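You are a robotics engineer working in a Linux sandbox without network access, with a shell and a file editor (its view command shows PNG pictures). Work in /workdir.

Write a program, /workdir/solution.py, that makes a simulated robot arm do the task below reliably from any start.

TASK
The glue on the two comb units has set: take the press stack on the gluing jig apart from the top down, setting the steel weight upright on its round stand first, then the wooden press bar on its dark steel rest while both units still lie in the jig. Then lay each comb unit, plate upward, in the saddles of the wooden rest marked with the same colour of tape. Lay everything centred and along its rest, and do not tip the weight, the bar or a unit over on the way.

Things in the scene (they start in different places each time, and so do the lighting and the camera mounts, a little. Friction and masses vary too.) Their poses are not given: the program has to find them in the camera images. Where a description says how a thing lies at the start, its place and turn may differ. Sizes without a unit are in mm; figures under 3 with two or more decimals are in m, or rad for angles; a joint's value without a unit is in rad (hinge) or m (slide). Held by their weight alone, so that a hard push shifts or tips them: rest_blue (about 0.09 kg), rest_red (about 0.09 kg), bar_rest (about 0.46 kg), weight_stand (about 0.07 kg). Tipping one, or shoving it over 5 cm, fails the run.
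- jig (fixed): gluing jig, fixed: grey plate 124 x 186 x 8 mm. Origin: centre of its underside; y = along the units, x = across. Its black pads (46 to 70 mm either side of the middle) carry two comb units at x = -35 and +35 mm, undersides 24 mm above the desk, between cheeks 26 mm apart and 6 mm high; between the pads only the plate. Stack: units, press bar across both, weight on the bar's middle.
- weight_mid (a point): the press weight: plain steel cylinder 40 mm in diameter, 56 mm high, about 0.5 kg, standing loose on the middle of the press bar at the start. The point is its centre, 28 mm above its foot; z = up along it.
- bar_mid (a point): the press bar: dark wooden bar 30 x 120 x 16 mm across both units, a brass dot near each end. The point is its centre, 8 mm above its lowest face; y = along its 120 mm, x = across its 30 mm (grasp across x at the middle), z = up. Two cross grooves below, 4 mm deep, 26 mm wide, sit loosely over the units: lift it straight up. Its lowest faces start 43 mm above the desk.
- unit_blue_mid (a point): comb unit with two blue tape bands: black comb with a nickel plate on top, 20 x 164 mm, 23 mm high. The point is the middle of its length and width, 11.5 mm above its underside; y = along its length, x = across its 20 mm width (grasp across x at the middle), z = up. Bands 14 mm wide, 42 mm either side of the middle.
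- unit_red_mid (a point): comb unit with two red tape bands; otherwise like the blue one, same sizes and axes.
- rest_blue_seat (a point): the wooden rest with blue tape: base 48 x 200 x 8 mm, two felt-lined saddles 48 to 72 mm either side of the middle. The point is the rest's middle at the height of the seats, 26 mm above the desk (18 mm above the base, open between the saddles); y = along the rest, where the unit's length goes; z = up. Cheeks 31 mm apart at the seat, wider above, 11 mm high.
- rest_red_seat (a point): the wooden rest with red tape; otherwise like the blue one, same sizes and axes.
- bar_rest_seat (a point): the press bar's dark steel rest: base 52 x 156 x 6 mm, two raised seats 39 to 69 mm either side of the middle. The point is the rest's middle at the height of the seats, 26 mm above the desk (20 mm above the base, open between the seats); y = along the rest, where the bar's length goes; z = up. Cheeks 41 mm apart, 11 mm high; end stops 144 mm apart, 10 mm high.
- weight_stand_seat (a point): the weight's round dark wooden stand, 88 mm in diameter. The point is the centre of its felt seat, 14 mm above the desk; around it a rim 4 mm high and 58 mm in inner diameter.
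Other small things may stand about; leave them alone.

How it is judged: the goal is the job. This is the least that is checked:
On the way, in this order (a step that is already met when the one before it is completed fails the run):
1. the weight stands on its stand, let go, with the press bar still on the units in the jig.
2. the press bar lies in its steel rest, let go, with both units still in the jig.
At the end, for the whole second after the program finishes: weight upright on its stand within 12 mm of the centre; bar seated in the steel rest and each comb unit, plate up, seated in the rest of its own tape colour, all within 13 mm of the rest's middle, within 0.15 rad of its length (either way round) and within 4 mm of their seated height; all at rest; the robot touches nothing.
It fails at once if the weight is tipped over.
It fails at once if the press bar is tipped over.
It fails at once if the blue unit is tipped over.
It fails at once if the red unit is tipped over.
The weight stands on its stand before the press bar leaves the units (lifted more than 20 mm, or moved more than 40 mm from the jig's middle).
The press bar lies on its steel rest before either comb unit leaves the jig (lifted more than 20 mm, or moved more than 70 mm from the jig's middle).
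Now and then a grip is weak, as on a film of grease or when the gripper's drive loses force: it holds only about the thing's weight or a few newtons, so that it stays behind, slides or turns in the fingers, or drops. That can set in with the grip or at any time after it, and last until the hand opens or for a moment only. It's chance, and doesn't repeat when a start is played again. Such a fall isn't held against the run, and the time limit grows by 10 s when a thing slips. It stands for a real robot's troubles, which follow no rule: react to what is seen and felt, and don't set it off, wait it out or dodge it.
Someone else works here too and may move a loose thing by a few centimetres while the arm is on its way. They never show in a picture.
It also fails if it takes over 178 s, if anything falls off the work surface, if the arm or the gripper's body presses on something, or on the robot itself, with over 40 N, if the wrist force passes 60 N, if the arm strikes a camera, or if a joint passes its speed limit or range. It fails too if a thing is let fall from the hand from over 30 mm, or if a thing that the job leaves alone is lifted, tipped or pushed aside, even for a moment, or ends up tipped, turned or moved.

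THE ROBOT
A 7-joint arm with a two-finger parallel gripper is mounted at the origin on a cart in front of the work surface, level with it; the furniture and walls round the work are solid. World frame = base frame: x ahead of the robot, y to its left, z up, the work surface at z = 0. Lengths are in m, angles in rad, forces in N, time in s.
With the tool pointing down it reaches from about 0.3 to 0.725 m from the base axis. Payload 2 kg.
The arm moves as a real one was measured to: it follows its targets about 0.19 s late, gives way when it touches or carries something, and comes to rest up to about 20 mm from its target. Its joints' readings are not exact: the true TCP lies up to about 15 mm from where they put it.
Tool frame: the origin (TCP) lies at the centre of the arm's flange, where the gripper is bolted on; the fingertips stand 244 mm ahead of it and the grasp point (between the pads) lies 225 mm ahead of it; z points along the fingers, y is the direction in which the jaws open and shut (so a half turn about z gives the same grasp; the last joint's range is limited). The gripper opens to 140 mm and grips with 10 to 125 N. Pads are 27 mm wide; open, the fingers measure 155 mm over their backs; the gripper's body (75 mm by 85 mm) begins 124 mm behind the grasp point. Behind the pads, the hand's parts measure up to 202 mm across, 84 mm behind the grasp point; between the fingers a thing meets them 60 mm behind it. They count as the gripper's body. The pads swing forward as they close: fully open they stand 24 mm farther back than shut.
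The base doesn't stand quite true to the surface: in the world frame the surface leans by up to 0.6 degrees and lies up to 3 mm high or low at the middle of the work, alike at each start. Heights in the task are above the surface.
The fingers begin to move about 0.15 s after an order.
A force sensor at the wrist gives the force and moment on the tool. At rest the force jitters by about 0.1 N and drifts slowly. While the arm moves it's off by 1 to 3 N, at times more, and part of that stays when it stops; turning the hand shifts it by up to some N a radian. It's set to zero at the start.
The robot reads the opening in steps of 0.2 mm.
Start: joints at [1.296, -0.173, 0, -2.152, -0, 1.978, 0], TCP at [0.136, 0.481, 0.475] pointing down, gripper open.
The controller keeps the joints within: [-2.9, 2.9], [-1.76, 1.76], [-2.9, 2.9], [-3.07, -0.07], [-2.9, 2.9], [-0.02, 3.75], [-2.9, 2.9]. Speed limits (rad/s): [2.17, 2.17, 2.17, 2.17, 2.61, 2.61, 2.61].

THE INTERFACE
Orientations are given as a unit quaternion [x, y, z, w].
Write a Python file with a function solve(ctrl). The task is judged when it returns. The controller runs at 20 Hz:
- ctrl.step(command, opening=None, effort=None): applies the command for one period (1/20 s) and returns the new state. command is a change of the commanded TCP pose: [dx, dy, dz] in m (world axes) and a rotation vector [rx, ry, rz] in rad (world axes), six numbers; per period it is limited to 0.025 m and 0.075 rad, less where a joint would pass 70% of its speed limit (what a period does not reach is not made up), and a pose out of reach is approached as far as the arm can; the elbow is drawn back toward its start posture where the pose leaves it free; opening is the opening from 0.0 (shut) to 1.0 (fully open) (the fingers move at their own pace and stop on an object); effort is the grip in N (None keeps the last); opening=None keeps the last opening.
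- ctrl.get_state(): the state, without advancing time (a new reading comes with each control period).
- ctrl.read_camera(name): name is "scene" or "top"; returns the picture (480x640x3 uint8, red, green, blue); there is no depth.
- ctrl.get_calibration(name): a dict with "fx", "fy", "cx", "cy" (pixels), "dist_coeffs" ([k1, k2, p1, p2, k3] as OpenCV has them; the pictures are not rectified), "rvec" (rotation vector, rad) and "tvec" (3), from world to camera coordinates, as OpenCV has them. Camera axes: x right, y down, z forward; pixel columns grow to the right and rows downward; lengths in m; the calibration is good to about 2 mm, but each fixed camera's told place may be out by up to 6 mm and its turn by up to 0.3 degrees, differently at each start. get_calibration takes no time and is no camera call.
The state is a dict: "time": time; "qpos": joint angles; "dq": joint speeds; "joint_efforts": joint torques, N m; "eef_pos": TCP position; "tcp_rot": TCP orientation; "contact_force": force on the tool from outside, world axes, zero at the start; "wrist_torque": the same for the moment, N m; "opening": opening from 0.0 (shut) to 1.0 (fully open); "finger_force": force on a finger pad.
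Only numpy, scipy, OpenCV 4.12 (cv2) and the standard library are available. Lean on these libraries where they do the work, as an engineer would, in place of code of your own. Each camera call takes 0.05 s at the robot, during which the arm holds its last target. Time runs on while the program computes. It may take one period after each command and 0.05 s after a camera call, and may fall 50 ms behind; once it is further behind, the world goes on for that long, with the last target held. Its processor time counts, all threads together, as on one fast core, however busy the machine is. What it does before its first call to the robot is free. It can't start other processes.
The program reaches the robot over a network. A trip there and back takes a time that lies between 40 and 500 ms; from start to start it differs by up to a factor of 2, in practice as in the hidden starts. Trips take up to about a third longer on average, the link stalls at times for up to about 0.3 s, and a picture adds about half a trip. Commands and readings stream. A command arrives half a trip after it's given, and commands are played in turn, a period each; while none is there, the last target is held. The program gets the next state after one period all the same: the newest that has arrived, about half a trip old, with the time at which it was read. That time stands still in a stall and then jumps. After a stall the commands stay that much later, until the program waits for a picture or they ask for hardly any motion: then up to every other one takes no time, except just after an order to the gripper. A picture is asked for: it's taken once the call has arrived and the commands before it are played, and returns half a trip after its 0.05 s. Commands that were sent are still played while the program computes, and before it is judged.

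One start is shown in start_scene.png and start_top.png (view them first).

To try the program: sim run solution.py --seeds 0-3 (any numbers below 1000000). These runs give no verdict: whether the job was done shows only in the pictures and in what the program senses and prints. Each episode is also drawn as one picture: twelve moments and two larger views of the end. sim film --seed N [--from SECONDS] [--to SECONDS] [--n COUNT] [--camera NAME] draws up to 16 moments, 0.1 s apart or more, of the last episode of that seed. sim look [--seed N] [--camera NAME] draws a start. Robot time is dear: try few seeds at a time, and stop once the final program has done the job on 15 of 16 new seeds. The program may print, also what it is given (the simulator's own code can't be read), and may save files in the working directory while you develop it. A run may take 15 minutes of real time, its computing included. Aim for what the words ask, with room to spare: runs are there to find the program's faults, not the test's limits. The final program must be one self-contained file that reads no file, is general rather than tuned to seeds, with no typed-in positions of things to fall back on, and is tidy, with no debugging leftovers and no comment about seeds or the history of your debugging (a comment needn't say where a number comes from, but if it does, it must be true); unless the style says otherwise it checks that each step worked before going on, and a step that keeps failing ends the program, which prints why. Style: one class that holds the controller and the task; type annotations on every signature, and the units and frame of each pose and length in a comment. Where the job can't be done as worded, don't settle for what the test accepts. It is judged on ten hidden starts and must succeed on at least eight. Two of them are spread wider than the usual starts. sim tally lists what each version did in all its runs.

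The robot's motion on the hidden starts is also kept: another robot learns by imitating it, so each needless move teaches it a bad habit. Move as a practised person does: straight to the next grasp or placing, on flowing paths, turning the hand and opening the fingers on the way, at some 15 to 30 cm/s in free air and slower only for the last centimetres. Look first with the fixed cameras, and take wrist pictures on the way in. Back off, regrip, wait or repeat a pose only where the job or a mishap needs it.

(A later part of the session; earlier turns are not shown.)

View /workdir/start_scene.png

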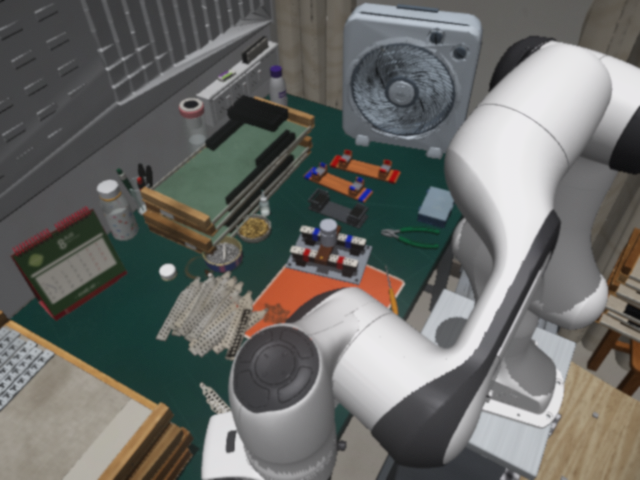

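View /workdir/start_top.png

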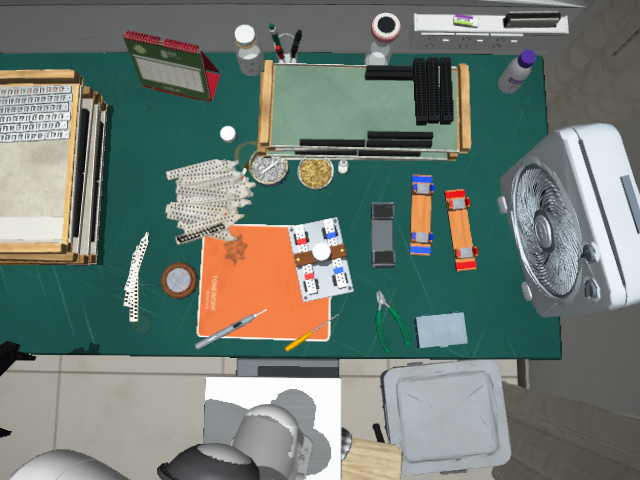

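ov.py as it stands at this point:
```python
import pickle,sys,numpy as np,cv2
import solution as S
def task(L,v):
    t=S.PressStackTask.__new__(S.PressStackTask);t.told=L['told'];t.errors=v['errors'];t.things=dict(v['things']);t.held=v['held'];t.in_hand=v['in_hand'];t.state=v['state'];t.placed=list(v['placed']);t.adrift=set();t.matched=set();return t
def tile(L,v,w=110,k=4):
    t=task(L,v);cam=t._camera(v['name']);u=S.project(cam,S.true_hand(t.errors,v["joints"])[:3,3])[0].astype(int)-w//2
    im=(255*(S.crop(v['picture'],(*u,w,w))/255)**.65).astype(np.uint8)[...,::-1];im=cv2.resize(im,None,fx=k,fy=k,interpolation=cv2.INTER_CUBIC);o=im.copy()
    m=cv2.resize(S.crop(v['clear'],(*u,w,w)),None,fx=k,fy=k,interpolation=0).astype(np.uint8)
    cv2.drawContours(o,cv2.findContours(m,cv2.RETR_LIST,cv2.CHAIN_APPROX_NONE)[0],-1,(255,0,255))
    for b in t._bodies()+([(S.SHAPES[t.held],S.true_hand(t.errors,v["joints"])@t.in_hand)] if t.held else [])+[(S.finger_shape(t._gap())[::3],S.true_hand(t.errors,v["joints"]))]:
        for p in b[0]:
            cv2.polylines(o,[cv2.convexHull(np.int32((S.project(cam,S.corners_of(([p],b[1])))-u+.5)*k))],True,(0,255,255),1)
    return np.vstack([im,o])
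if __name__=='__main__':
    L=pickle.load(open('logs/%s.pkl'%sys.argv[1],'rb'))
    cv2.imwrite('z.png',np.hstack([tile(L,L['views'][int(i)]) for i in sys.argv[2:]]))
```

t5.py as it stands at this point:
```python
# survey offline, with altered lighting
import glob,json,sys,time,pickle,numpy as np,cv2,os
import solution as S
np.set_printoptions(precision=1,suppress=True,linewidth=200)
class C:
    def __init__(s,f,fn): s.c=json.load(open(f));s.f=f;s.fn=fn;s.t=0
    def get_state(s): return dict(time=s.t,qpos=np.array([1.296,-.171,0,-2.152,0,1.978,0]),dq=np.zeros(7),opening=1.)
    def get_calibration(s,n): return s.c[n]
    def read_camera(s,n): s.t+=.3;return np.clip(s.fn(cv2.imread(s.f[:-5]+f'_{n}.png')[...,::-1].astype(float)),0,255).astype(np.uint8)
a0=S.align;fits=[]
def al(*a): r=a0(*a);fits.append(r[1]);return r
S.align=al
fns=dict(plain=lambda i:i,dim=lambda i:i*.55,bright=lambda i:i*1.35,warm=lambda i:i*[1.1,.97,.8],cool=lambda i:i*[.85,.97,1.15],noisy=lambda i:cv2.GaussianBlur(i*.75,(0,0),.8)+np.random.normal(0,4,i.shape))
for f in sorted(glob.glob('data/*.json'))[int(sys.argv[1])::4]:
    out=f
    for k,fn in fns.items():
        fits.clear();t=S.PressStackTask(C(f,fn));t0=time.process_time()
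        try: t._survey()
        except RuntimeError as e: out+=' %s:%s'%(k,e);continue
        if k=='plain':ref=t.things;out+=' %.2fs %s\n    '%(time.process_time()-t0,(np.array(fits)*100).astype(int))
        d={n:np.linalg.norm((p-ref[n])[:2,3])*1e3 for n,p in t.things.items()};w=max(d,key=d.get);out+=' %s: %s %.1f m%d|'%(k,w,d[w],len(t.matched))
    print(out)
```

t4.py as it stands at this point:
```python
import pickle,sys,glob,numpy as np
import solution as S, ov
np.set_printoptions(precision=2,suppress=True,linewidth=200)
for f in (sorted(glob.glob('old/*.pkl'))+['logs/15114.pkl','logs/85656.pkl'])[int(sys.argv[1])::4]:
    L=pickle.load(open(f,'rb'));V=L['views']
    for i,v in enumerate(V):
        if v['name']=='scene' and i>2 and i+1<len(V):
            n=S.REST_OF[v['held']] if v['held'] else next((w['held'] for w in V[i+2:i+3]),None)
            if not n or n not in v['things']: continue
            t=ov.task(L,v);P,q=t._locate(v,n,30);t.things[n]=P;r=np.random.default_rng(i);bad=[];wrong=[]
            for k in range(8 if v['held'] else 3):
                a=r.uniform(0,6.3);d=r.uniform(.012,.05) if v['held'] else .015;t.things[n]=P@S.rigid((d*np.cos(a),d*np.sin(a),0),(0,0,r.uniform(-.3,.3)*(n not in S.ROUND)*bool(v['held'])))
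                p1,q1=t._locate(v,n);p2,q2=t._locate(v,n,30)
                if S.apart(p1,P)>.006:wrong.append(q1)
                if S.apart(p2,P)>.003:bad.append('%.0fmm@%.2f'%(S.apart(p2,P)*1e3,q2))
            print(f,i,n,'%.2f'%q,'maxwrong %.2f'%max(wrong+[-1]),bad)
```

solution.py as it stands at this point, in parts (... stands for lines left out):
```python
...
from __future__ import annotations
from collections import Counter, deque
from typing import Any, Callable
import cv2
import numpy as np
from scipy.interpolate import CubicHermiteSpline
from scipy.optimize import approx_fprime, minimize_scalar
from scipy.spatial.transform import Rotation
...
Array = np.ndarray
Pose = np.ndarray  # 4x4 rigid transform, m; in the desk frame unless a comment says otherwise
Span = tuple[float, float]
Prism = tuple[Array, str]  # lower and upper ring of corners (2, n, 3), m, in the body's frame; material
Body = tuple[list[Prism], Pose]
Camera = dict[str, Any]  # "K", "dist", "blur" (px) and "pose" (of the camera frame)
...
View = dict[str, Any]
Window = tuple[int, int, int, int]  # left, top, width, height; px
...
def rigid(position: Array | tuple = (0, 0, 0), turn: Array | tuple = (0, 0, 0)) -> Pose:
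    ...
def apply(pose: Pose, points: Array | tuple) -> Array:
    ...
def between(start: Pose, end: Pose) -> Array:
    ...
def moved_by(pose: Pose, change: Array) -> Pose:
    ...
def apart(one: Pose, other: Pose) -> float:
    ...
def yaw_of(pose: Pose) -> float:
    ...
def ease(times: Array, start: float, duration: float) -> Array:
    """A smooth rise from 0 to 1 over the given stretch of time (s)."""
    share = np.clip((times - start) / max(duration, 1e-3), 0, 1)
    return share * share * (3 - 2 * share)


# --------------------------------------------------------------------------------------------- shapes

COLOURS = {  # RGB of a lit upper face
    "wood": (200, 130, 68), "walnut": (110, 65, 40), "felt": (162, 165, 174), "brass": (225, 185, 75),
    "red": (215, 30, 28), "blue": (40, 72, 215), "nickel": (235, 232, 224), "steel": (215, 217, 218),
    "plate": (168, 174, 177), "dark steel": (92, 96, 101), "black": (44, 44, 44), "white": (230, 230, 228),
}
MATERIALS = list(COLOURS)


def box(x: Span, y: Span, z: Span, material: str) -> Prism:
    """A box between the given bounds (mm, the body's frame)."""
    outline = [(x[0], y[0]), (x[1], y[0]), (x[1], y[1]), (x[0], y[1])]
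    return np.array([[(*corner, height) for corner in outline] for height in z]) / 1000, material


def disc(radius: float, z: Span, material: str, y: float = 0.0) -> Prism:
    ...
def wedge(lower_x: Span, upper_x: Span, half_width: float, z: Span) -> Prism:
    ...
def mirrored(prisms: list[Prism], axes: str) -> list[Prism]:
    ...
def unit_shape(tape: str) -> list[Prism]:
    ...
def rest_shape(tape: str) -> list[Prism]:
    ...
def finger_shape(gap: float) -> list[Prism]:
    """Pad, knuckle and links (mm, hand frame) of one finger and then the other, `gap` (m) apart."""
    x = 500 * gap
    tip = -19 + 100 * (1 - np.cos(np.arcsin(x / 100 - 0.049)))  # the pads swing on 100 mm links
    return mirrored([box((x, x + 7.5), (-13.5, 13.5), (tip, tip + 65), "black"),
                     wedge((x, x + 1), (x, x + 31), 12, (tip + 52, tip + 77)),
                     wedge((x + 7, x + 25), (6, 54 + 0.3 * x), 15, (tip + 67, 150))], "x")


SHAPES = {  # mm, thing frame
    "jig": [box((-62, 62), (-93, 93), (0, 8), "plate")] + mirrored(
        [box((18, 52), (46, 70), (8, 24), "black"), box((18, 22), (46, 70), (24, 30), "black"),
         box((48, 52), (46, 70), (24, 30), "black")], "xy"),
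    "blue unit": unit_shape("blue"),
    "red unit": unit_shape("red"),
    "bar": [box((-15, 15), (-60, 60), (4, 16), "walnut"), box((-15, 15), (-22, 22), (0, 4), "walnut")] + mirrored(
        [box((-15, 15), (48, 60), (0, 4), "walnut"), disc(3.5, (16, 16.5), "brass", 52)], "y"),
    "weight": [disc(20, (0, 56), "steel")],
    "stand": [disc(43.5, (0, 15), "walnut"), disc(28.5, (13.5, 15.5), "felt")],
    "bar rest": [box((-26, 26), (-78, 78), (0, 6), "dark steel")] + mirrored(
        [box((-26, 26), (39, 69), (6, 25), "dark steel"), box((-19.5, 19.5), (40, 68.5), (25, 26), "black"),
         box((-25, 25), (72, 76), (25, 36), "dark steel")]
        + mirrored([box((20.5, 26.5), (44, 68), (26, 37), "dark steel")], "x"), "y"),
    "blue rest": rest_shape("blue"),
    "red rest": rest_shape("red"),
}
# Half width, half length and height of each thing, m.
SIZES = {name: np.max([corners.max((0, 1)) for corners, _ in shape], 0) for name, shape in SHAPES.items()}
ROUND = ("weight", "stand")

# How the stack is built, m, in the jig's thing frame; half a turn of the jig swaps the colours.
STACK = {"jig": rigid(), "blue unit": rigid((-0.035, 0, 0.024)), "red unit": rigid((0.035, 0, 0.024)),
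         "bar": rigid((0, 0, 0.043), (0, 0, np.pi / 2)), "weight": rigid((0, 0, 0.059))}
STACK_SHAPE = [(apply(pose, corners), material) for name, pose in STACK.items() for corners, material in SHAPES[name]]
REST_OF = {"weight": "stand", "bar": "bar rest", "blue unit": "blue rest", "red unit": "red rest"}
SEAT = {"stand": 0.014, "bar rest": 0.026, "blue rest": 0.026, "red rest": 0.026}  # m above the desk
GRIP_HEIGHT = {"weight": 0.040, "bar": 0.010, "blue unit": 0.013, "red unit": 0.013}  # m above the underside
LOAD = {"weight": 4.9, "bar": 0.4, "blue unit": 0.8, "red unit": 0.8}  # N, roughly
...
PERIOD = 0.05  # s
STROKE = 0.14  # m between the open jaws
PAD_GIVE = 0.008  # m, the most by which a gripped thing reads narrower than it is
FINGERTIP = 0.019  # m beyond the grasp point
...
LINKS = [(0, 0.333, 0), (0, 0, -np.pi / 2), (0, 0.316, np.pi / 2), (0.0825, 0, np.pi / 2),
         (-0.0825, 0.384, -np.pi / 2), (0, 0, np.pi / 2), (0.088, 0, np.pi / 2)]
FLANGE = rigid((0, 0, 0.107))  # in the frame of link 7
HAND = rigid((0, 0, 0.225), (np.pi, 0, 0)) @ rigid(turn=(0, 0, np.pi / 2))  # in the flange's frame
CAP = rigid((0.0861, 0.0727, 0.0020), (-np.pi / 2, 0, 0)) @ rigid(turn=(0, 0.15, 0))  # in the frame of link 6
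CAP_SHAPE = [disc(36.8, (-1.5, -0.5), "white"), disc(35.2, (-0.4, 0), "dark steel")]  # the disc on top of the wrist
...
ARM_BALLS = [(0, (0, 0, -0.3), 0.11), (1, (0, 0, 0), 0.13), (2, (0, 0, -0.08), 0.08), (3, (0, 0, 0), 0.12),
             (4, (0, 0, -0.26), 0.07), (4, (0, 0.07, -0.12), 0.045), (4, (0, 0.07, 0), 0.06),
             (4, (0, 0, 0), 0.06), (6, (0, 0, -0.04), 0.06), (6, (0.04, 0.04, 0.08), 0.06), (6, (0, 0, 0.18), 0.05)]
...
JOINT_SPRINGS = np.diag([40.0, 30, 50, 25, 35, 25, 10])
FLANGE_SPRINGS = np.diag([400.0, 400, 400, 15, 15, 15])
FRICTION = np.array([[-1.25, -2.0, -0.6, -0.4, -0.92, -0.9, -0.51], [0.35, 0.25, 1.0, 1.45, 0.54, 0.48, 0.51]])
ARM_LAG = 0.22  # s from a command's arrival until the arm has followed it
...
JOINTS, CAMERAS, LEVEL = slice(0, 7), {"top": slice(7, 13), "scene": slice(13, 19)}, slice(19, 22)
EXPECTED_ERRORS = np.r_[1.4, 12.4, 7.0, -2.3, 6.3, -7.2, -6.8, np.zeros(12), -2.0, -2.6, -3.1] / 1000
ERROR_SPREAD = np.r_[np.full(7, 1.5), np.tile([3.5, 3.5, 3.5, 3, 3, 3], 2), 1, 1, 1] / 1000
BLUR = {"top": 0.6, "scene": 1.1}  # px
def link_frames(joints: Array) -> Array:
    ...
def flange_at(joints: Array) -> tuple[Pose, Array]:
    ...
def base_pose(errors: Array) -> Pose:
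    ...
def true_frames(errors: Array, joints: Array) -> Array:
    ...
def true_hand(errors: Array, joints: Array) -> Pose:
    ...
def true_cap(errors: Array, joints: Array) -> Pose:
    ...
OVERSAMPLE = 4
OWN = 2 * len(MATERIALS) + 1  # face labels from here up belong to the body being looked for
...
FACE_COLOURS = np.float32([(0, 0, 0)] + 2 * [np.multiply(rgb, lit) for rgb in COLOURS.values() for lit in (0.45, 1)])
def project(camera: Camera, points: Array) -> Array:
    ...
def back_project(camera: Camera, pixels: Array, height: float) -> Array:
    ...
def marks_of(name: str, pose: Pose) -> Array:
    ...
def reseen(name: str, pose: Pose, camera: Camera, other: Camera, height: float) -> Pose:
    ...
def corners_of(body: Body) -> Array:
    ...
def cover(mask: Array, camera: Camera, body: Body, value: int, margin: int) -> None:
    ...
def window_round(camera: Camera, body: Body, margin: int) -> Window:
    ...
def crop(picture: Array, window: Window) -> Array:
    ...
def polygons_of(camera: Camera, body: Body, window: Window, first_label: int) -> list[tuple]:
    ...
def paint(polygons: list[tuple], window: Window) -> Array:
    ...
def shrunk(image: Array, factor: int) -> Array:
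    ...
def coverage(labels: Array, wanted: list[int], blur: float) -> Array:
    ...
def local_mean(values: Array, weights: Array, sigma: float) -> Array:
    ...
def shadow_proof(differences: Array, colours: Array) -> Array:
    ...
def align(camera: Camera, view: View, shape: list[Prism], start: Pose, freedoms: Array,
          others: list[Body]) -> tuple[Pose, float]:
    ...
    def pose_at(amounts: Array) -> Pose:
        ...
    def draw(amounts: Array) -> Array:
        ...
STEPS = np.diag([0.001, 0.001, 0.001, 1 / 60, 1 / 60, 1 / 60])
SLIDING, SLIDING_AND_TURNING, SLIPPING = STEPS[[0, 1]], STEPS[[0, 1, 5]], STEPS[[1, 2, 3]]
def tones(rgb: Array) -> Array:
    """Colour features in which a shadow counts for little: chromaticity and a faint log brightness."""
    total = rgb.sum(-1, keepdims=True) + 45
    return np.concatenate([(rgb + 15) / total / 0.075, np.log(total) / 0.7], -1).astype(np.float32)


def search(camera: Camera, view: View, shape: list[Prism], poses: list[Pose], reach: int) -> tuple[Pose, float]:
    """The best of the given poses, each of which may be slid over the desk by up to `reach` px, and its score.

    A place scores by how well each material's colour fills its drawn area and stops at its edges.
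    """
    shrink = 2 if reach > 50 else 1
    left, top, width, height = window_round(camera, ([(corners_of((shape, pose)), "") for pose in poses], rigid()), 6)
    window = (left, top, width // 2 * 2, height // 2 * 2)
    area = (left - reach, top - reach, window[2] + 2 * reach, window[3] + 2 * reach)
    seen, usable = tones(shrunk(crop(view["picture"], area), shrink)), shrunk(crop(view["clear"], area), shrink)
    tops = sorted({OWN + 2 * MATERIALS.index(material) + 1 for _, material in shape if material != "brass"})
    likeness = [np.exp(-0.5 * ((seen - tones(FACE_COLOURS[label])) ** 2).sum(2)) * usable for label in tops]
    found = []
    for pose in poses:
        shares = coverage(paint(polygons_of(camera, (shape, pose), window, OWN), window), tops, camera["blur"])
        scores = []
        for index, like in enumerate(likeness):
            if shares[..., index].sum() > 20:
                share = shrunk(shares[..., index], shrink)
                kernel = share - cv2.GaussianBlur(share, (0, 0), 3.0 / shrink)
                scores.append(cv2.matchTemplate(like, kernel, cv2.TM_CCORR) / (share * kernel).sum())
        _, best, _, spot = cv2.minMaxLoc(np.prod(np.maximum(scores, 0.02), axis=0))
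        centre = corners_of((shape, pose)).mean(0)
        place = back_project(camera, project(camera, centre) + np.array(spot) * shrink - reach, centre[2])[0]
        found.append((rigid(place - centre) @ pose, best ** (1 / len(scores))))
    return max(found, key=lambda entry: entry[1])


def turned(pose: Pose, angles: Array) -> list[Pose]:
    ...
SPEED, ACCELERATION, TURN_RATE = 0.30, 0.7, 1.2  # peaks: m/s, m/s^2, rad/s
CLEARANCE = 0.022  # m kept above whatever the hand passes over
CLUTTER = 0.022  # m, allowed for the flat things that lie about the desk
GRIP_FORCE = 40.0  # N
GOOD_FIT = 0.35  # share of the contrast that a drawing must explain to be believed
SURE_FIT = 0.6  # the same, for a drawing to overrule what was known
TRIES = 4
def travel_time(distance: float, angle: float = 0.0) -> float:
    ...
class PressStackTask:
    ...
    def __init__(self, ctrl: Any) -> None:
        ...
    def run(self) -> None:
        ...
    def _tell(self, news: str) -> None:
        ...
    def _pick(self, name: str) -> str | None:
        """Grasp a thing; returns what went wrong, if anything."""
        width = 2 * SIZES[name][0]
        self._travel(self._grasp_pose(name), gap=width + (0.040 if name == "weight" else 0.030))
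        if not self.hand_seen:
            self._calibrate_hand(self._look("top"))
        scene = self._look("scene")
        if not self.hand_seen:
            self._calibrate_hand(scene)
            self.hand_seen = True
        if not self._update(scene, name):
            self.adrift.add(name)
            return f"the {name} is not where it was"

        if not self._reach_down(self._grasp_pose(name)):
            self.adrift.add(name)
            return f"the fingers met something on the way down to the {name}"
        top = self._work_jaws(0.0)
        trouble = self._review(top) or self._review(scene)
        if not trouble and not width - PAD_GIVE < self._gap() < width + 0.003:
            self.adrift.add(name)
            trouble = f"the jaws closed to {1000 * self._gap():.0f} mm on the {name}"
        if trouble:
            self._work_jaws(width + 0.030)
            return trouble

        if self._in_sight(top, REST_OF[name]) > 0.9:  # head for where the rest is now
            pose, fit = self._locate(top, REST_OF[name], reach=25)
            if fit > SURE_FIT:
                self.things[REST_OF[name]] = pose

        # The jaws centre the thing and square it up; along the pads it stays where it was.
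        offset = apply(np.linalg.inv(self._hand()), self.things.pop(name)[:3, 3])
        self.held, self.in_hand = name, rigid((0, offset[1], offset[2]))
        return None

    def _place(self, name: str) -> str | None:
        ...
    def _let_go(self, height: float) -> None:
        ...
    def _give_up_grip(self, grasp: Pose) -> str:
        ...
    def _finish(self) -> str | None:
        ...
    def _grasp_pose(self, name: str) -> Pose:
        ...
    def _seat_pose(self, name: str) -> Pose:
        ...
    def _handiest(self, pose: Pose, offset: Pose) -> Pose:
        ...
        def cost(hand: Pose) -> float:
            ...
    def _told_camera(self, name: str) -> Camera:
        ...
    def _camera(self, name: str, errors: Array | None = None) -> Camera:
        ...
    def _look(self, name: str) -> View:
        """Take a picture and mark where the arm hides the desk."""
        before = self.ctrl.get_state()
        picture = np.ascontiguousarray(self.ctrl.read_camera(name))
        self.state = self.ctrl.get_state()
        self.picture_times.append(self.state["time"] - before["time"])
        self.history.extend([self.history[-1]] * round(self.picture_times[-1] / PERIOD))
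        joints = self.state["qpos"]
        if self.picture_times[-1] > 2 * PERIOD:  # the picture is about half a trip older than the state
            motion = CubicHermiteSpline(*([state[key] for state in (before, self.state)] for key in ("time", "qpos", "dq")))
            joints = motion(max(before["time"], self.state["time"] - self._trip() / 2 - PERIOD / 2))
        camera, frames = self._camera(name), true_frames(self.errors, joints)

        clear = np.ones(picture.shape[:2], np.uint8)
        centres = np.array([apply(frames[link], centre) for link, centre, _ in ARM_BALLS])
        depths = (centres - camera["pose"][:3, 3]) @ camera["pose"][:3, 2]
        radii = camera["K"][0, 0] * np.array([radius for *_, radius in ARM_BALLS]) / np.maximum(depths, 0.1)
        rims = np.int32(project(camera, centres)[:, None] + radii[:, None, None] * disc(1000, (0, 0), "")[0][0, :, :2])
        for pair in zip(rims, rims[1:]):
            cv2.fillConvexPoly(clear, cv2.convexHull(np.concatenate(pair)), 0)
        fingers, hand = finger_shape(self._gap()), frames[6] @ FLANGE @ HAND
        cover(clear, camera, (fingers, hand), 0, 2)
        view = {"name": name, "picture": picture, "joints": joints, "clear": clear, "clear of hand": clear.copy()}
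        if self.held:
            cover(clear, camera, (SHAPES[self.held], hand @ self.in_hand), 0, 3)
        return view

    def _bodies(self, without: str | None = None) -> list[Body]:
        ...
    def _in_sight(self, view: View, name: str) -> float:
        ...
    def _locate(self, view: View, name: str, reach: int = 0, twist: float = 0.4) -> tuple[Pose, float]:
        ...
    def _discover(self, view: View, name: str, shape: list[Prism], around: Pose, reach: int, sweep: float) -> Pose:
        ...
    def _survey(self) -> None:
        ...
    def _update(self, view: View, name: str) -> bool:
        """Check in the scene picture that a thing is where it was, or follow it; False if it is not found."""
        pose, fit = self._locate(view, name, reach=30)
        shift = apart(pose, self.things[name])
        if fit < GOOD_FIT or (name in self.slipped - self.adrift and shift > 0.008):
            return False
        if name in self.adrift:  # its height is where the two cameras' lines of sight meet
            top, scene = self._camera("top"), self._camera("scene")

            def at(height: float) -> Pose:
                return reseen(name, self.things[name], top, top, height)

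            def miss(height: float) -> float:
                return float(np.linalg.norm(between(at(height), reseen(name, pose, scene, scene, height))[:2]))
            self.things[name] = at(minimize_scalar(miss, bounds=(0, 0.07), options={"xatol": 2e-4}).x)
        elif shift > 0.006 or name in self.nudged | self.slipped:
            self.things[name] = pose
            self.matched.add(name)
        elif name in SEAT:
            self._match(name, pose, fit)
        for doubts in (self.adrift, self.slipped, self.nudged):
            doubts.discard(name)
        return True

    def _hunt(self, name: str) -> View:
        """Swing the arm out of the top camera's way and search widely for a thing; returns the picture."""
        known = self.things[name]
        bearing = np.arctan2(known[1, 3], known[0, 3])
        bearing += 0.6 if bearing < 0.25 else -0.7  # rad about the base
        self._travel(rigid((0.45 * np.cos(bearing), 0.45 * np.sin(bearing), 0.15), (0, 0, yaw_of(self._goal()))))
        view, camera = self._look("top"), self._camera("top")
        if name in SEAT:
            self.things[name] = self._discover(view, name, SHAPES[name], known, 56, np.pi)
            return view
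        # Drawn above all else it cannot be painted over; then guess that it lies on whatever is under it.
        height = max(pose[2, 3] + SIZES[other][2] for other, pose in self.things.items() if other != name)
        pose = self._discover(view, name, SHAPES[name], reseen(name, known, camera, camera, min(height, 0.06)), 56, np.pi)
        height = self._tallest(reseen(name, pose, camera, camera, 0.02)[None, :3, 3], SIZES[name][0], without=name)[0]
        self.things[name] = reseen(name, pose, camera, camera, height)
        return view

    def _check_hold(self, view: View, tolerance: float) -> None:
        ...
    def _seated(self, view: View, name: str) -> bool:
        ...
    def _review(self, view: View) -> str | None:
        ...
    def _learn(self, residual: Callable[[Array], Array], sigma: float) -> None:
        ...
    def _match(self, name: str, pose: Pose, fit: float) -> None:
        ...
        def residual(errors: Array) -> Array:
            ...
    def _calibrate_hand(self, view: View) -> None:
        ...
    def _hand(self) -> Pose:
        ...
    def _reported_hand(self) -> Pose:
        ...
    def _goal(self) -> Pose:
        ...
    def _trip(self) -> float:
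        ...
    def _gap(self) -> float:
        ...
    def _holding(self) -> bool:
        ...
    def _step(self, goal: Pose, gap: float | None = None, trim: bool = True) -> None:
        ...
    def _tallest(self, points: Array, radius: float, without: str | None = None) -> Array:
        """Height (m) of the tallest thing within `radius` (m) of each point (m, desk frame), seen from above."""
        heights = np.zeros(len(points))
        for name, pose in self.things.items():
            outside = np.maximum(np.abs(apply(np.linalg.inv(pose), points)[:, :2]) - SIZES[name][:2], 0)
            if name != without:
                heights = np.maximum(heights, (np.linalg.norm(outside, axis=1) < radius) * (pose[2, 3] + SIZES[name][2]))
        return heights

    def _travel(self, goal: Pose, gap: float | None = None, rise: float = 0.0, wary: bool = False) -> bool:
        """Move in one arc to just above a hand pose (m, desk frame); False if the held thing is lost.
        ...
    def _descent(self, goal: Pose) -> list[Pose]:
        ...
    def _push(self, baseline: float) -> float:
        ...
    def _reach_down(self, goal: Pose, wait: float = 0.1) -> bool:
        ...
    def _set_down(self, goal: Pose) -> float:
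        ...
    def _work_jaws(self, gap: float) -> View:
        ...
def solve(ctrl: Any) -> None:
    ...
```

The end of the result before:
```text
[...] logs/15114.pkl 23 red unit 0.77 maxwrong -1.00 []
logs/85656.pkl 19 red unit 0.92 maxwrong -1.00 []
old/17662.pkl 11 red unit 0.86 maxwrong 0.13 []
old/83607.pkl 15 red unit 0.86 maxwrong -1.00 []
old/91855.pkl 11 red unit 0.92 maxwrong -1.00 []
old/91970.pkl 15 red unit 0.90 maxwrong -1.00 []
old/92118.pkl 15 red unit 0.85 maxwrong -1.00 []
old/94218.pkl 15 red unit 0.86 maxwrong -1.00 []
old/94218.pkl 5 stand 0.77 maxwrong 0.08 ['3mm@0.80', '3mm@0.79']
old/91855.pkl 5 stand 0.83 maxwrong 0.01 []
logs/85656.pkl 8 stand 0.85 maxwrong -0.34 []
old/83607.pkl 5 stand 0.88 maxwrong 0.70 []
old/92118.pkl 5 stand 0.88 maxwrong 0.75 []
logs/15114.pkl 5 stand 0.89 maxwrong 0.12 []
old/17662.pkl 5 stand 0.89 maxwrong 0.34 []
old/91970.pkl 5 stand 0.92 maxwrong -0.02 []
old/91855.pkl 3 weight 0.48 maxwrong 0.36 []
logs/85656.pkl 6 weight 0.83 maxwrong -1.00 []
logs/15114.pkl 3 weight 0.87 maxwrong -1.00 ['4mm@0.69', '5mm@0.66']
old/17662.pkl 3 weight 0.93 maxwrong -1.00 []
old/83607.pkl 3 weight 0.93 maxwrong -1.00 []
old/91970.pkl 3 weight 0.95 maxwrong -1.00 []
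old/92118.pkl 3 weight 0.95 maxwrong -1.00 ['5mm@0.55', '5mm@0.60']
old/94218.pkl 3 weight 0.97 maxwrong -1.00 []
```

```bash
cd /workdir; python3 - <<'E'
s=open('solution.py').read()
def rep(a,b,n=1):
    global s
    assert s.count(a)>=1,a
    s=s.replace(a,b)
def block(a,b,new):
    global s
    i=s.index(a);j=s.index(b,i);s=s[:i]+new+s[j:]
block("    tops = sorted(","        centre = corners_of",'''    sides = sorted({OWN + 2 * MATERIALS.index(material) for _, material in shape if material != "brass"})
    likeness = [usable * np.exp(-0.5 * np.min([((seen - tones(FACE_COLOURS[face])) ** 2).sum(2)
                                               for face in (side, side + 1)], 0)) for side in sides]
    found = []
    for pose in poses:
        labels = paint(polygons_of(camera, (shape, pose), window, OWN), window)
        shares = coverage(labels - (labels > 0) * ((labels - OWN) & 1), sides, camera["blur"])  # tops join their sides
        scores = []
        for index, like in enumerate(likeness):
            if shares[..., index].sum() > 20:
                share = shrunk(shares[..., index], shrink)
                kernel = share - cv2.GaussianBlur(share, (0, 0), 3.0 / shrink)
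                scores.append(cv2.matchTemplate(like, kernel, cv2.TM_CCORR) / (share * kernel).sum())
        _, best, _, spot = cv2.minMaxLoc(np.prod(np.maximum(scores, 0) + 0.03, axis=0))
''')
open('v_a.py','w').write(s)
rep("/ 0.075, np.log(total) / 0.7","/ 0.05, np.log(total) / 0.7")
open('v_b.py','w').write(s)
s=open('solution.py').read()
rep("np.maximum(scores, 0.02)","np.maximum(scores, 0) + 0.1")
open('v_c.py','w').write(s)
E
cp solution.py v_0.py
cat > t6.py <<'E'
import pickle,sys,glob,numpy as np
import solution as S;exec(open(sys.argv[1]).read(),S.__dict__);import ov
from collections import Counter
bad=Counter();tot=Counter()
for f in sorted(glob.glob('old/*.pkl'))+['logs/15114.pkl','logs/85656.pkl']:
    L=pickle.load(open(f,'rb'));V=L['views']
    for i,v in enumerate(V):
        if v['name']=='scene' and i>2 and i+1<len(V):
            n=S.REST_OF[v['held']] if v['held'] else next((w['held'] for w in V[i+2:i+3]),None)
            if not n or n not in v['things']: continue
            t=ov.task(L,v);P,q=t._locate(v,n,30);r=np.random.default_rng(i)
            for k in range(6):
                a=r.uniform(0,6.3);d=r.uniform(.012,.05);Q=P@S.rigid((d*np.cos(a),d*np.sin(a),0),(0,0,r.uniform(-.3,.3)*(n not in S.ROUND)))
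                p,_=S.search(t._camera('scene'),v,S.SHAPES[n],S.turned(Q,np.zeros(1) if n in S.ROUND else np.arange(-.4,.41,.133)),30);tot[n]+=1;bad[n]+=S.apart(p,P)>.016
print(sys.argv[1],{n:(int(bad[n]),tot[n]) for n in tot})
E
export OMP_NUM_THREADS=1 OPENBLAS_NUM_THREADS=1; for v in 0 a b c; do python3 t6.py v_$v.py & done; wait
```

```text
v_c.py {'weight': (23, 48), 'stand': (0, 48), 'bar': (14, 48), 'bar rest': (18, 54), 'red unit': (1, 48), 'red rest': (0, 48), 'blue unit': (0, 48), 'blue rest': (0, 48)}
v_0.py {'weight': (23, 48), 'stand': (0, 48), 'bar': (14, 48), 'bar rest': (18, 54), 'red unit': (1, 48), 'red rest': (0, 48), 'blue unit': (0, 48), 'blue rest': (0, 48)}
v_b.py {'weight': (0, 48), 'stand': (0, 48), 'bar': (9, 48), 'bar rest': (10, 54), 'red unit': (5, 48), 'red rest': (0, 48), 'blue unit': (0, 48), 'blue rest': (0, 48)}
v_a.py {'weight': (0, 48), 'stand': (0, 48), 'bar': (13, 48), 'bar rest': (10, 54), 'red unit': (0, 48), 'red rest': (0, 48), 'blue unit': (0, 48), 'blue rest': (0, 48)}
```

```bash
cd /workdir; python3 - <<'E'
s=open('v_a.py').read()
# d: neighbours masked out
s2=s.replace('''box((-19.5, 19.5), (40, 68.5), (25, 26), "black")''','''box((-19.5, 19.5), (40, 68.5), (25, 26), "rubber")''').replace('"black": (44, 44, 44),','"black": (44, 44, 44), "rubber": (44, 44, 44),').replace('if material != "brass"','if material not in ("brass", "rubber")')
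open('v_d.py','w').write(s2)
open('v_e.py','w').write(s2.replace("(rgb + 15) / total / 0.075","(rgb + 5) / total / 0.06").replace("keepdims=True) + 45","keepdims=True) + 15"))
open('v_f.py','w').write(s.replace("(rgb + 15) / total / 0.075","(rgb + 5) / total / 0.06").replace("keepdims=True) + 45","keepdims=True) + 15"))
open('v_g.py','w').write(s2.replace("(rgb + 15) / total / 0.075","(rgb + 5) / total / 0.075").replace("keepdims=True) + 45","keepdims=True) + 15").replace("total) / 0.7","total) / 0.5"))
E
export OMP_NUM_THREADS=1 OPENBLAS_NUM_THREADS=1; for v in d e f g; do python3 t6.py v_$v.py & done; wait; python3 ov.py 85656 17; cp z.png z2.png;  cp old/91970.pkl logs/x.pkl; python3 ov.py x 9 7; rm logs/x.pkl; python3 -c "
import cv2,numpy as np;cv2.imwrite('z.png',np.hstack([cv2.imread('z2.png'),cv2.imread('z.png')]))"
```

View /workdir/z.png

```text
v_g.py {'weight': (0, 48), 'stand': (0, 48), 'bar': (5, 48), 'bar rest': (0, 54), 'red unit': (2, 48), 'red rest': (0, 48), 'blue unit': (0, 48), 'blue rest': (0, 48)}
v_e.py {'weight': (0, 48), 'stand': (0, 48), 'bar': (9, 48), 'bar rest': (0, 54), 'red unit': (5, 48), 'red rest': (0, 48), 'blue unit': (0, 48), 'blue rest': (0, 48)}
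v_d.py {'weight': (0, 48), 'stand': (0, 48), 'bar': (13, 48), 'bar rest': (0, 54), 'red unit': (0, 48), 'red rest': (0, 48), 'blue unit': (0, 48), 'blue rest': (0, 48)}
v_f.py {'weight': (0, 48), 'stand': (0, 48), 'bar': (9, 48), 'bar rest': (10, 54), 'red unit': (5, 48), 'red rest': (0, 48), 'blue unit': (0, 48), 'blue rest': (0, 48)}
```

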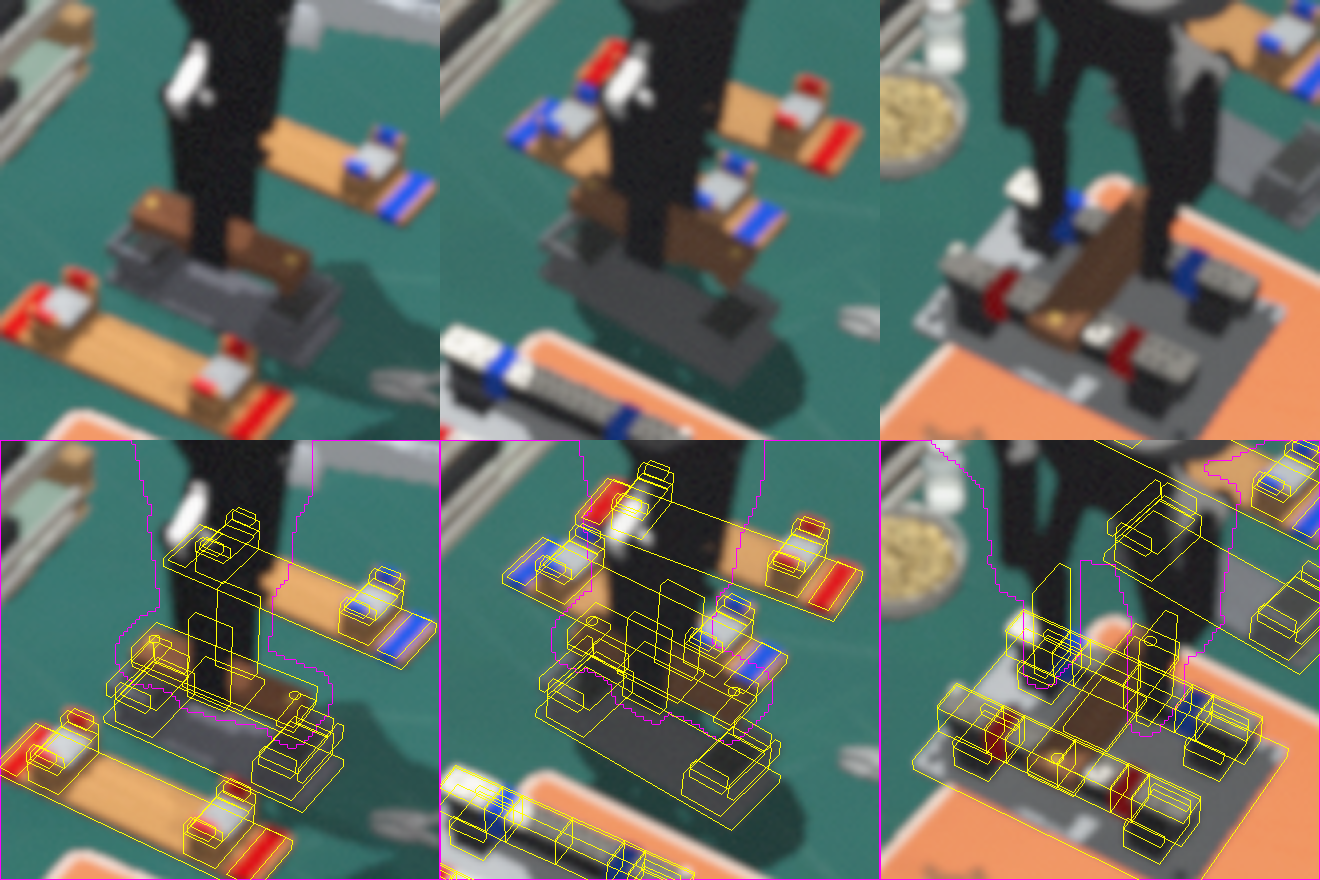

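```bash
cd /workdir; python3 - <<'E'
s=open('v_g.py').read()
def rep(a,b,n=1):
    global s
    assert s.count(a)>=1,a
    s=s.replace(a,b)
def block(a,b,new):
    global s
    i=s.index(a);j=s.index(b,i);s=s[:i]+new+s[j:]
rep('''"black": (44, 44, 44), "rubber": (44, 44, 44), "white": (230, 230, 228),
}''','''"black": (44, 44, 44), "pad": (44, 44, 44),
    "white": (230, 230, 228),
}''')
rep('"rubber")','"pad")')
rep('not in ("brass", "pad")','not in FAINT')
rep("MATERIALS = list(COLOURS)\n",'MATERIALS = list(COLOURS)\nFAINT = ("brass", "pad")  # too small, or too like their surroundings in shadow, to search by\n')
block("# Half width, half","ROUND =",'''# Lowest and highest corner of each prism of a thing, and the thing's half width, half length and height; m.
BOUNDS = {name: np.array([(corners.min((0, 1)), corners.max((0, 1))) for corners, _ in shape])
          for name, shape in SHAPES.items()}
SIZES = {name: bounds.max((0, 1)) for name, bounds in BOUNDS.items()}
''')
block("            outside = np.maximum(","        return heights",'''            if name != without:
                low, high = BOUNDS[name][:, 0], BOUNDS[name][:, 1]
                spots = apply(np.linalg.inv(pose), points)[:, None, :2]
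                near = np.linalg.norm(spots - np.clip(spots, low[:, :2], high[:, :2]), axis=2) < radius
                heights = np.maximum(heights, (near * (pose[2, 3] + high[:, 2])).max(1))
''')
block("        # Drawn above all else","        return view\n\n    def _check_hold",'''        # Drawn as high as the bar's top it is not painted over; then guess that it lies on what is under it.
        raised = reseen(name, known, camera, camera, STACK["weight"][2, 3])
        pose = self._discover(view, name, SHAPES[name], raised, 56, np.pi)
        keel = [(0, share * SIZES[name][1], 0) for share in np.linspace(-0.8, 0.8, 9)]
        under = self._tallest(apply(reseen(name, pose, camera, camera, 0.025), keel), 0.005, without=name)
        self.things[name] = reseen(name, pose, camera, camera, (under[:5].max() + under[4:].max()) / 2)
''')
rep('''        if not self._update(scene, name):
            self.adrift.add(name)
            return f"the {name} is not where it was"
''','''        if not self._update(scene, name) and name not in self.adrift:  # else the top camera has just found it
            self.adrift.add(name)
            return f"the {name} is not where it was"
        self.adrift.discard(name)
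        self.slipped.discard(name)
''')
block("        if fit < GOOD_FIT or (name in self.slipped","            top, scene = self._camera",'''        if fit < (GOOD_FIT if shift < 0.006 else SURE_FIT) or (name in self.slipped - self.adrift and shift > 0.008):
            return False
        if name in self.adrift:  # its height is where the two cameras' lines of sight meet
''')
rep('''        for doubts in (self.adrift, self.slipped, self.nudged):
            doubts.discard(name)
''','')
rep('''        elif shift > 0.006 or name in self.nudged | self.slipped:''','''        elif shift > 0.006 or name in self.nudged or name in self.slipped:''')
open('solution.py','w').write(s)
E
export OMP_NUM_THREADS=1 OPENBLAS_NUM_THREADS=1; for i in 0 1 2 3; do python3 t5.py $i > o$i.txt & done; wait; cat o?.txt;for i in 0 1 2 3; do python3 t4.py $i > o$i.txt & done; wait; cat o?.txt | sort -k3,4 | grep -v "\[\]"
```

```text
data/0_80846.json 1.15s [67 63 58 89 89 89 87 87 95 88 90 95 91 91 92 97 94 93]
     plain: jig 0.0 m5| dim: weight 0.2 m5| bright: weight 0.8 m5| warm: weight 0.2 m5| cool: weight 0.4 m5| noisy: weight 1.2 m5|
data/10_12005.json 1.07s [78 84 84 89 91 91 91 94 89 92 94 97 97 92 97 93 62]
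     plain: jig 0.0 m5| dim: jig 0.4 m5| bright: bar 0.3 m5| warm: weight 0.5 m5| cool: bar 0.3 m5| noisy: bar 0.7 m4|
data/2_97958.json 1.15s [78 75 77 88 88 93 92 91 94 85 90 94 97 97 93 90 91 94]
     plain: jig 0.0 m5| dim: weight 0.2 m5| bright: red rest 0.3 m5| warm: weight 0.3 m5| cool: bar 0.2 m5| noisy: bar 1.0 m5|
data/6_5227.json 1.03s [83 92 88 92 92 90 87 91 89 93 96 96 92 95 93 91]
     plain: jig 0.0 m5| dim: jig 0.4 m5| bright: weight 0.5 m5| warm: blue rest 0.1 m5| cool: bar rest 6.6 m5| noisy: blue rest 0.6 m5|
data/0_80848.json 1.16s [71 59 55 90 90 87 89 88 87 85 92 96 93 93 91 95 92 95]
     plain: jig 0.0 m5| dim: bar 0.2 m5| bright: red rest 0.6 m5| warm: stand 0.4 m5| cool: bar rest 0.3 m5| noisy: weight 1.4 m5|
data/2_97700.json 1.09s [78 86 81 88 89 80 94 90 87 89 95 95 87 94 93 69]
     plain: jig 0.0 m5| dim: bar 0.4 m5| bright: weight 0.5 m5| warm: bar 0.3 m5| cool: bar rest 7.9 m5| noisy: bar 1.9 m5|
data/6_3356.json 1.03s [80 94 93 92 92 92 92 94 91 93 94 97 97 92 97 89 91]
     plain: jig 0.0 m5| dim: jig 0.2 m5| bright: stand 0.4 m5| warm: weight 0.2 m5| cool: weight 0.3 m5| noisy: weight 0.6 m5|
data/8_9351.json 1.02s [66 69 61 83 83 90 90 81 88 89 89 94 97 91 94 94]
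     plain: jig 0.0 m4| dim: stand 0.3 m4| bright: red rest 0.3 m4| warm: bar 0.2 m4| cool: weight 0.2 m4| noisy: weight 1.0 m3|
data/10_11424.json 1.16s [73 82 81 89 88 90 88 87 90 84 91 93 93 93 86 94 92 69]
     plain: jig 0.0 m5| dim: jig 0.4 m5| bright: bar 0.7 m5| warm: bar 0.8 m5| cool: jig 0.2 m5| noisy: stand 0.4 m5|
data/2_97871.json 1.11s [72 69 68 88 88 91 92 92 93 90 88 93 96 96 92 63 93]
     plain: jig 0.0 m4| dim: jig 0.4 m4| bright: weight 1.1 m4| warm: jig 0.2 m4| cool: jig 0.4 m4| noisy: weight 2.5 m3|
data/6_4341.json 1.08s [86 96 91 91 93 93 94 91 90 95 97 97 94 96 90 94]
     plain: jig 0.0 m5| dim: stand 0.2 m5| bright: stand 0.4 m5| warm: stand 0.1 m5| cool: weight 0.2 m5| noisy: bar rest 221.0 m5|
data/10_11825.json 1.09s [79 83 84 89 92 91 92 85 88 91 92 94 94 93 89 93 94]
     plain: jig 0.0 m5| dim: bar rest 0.3 m5| bright: red rest 0.9 m5| warm: weight 0.2 m5| cool: jig 0.2 m5| noisy: bar rest 0.5 m5|
data/2_97943.json 1.05s [82 89 87 89 90 90 87 93 91 94 94 93 92 96 93 91]
     plain: jig 0.0 m5| dim: jig 0.2 m5| bright: weight 0.8 m5| warm: bar 0.2 m5| cool: stand 0.2 m5| noisy: weight 0.7 m5|
data/6_5214.json 1.09s [87 91 89 90 91 91 94 92 89 94 96 96 91 94 93 93]
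     plain: jig 0.0 m5| dim: jig 0.3 m5| bright: blue unit 0.4 m5| warm: stand 0.3 m5| cool: weight 0.5 m5| noisy: bar 1.3 m5|
old/91970.pkl 7 bar 0.73 maxwrong 0.51 ['3mm@0.67', '4mm@0.69']
old/92118.pkl 7 bar 0.78 maxwrong -1.00 ['3mm@0.76', '3mm@0.77']
old/91855.pkl 7 bar 0.82 maxwrong 0.68 ['5mm@0.80']
old/17662.pkl 7 bar 0.86 maxwrong 0.81 ['12mm@0.80', '14mm@0.81', '5mm@0.84']
old/94218.pkl 7 bar 0.86 maxwrong 0.84 ['6mm@0.84']
logs/15114.pkl 12 bar rest 0.62 maxwrong 0.18 ['4mm@0.60']
old/94218.pkl 5 stand 0.77 maxwrong 0.08 ['3mm@0.80', '3mm@0.79']
```

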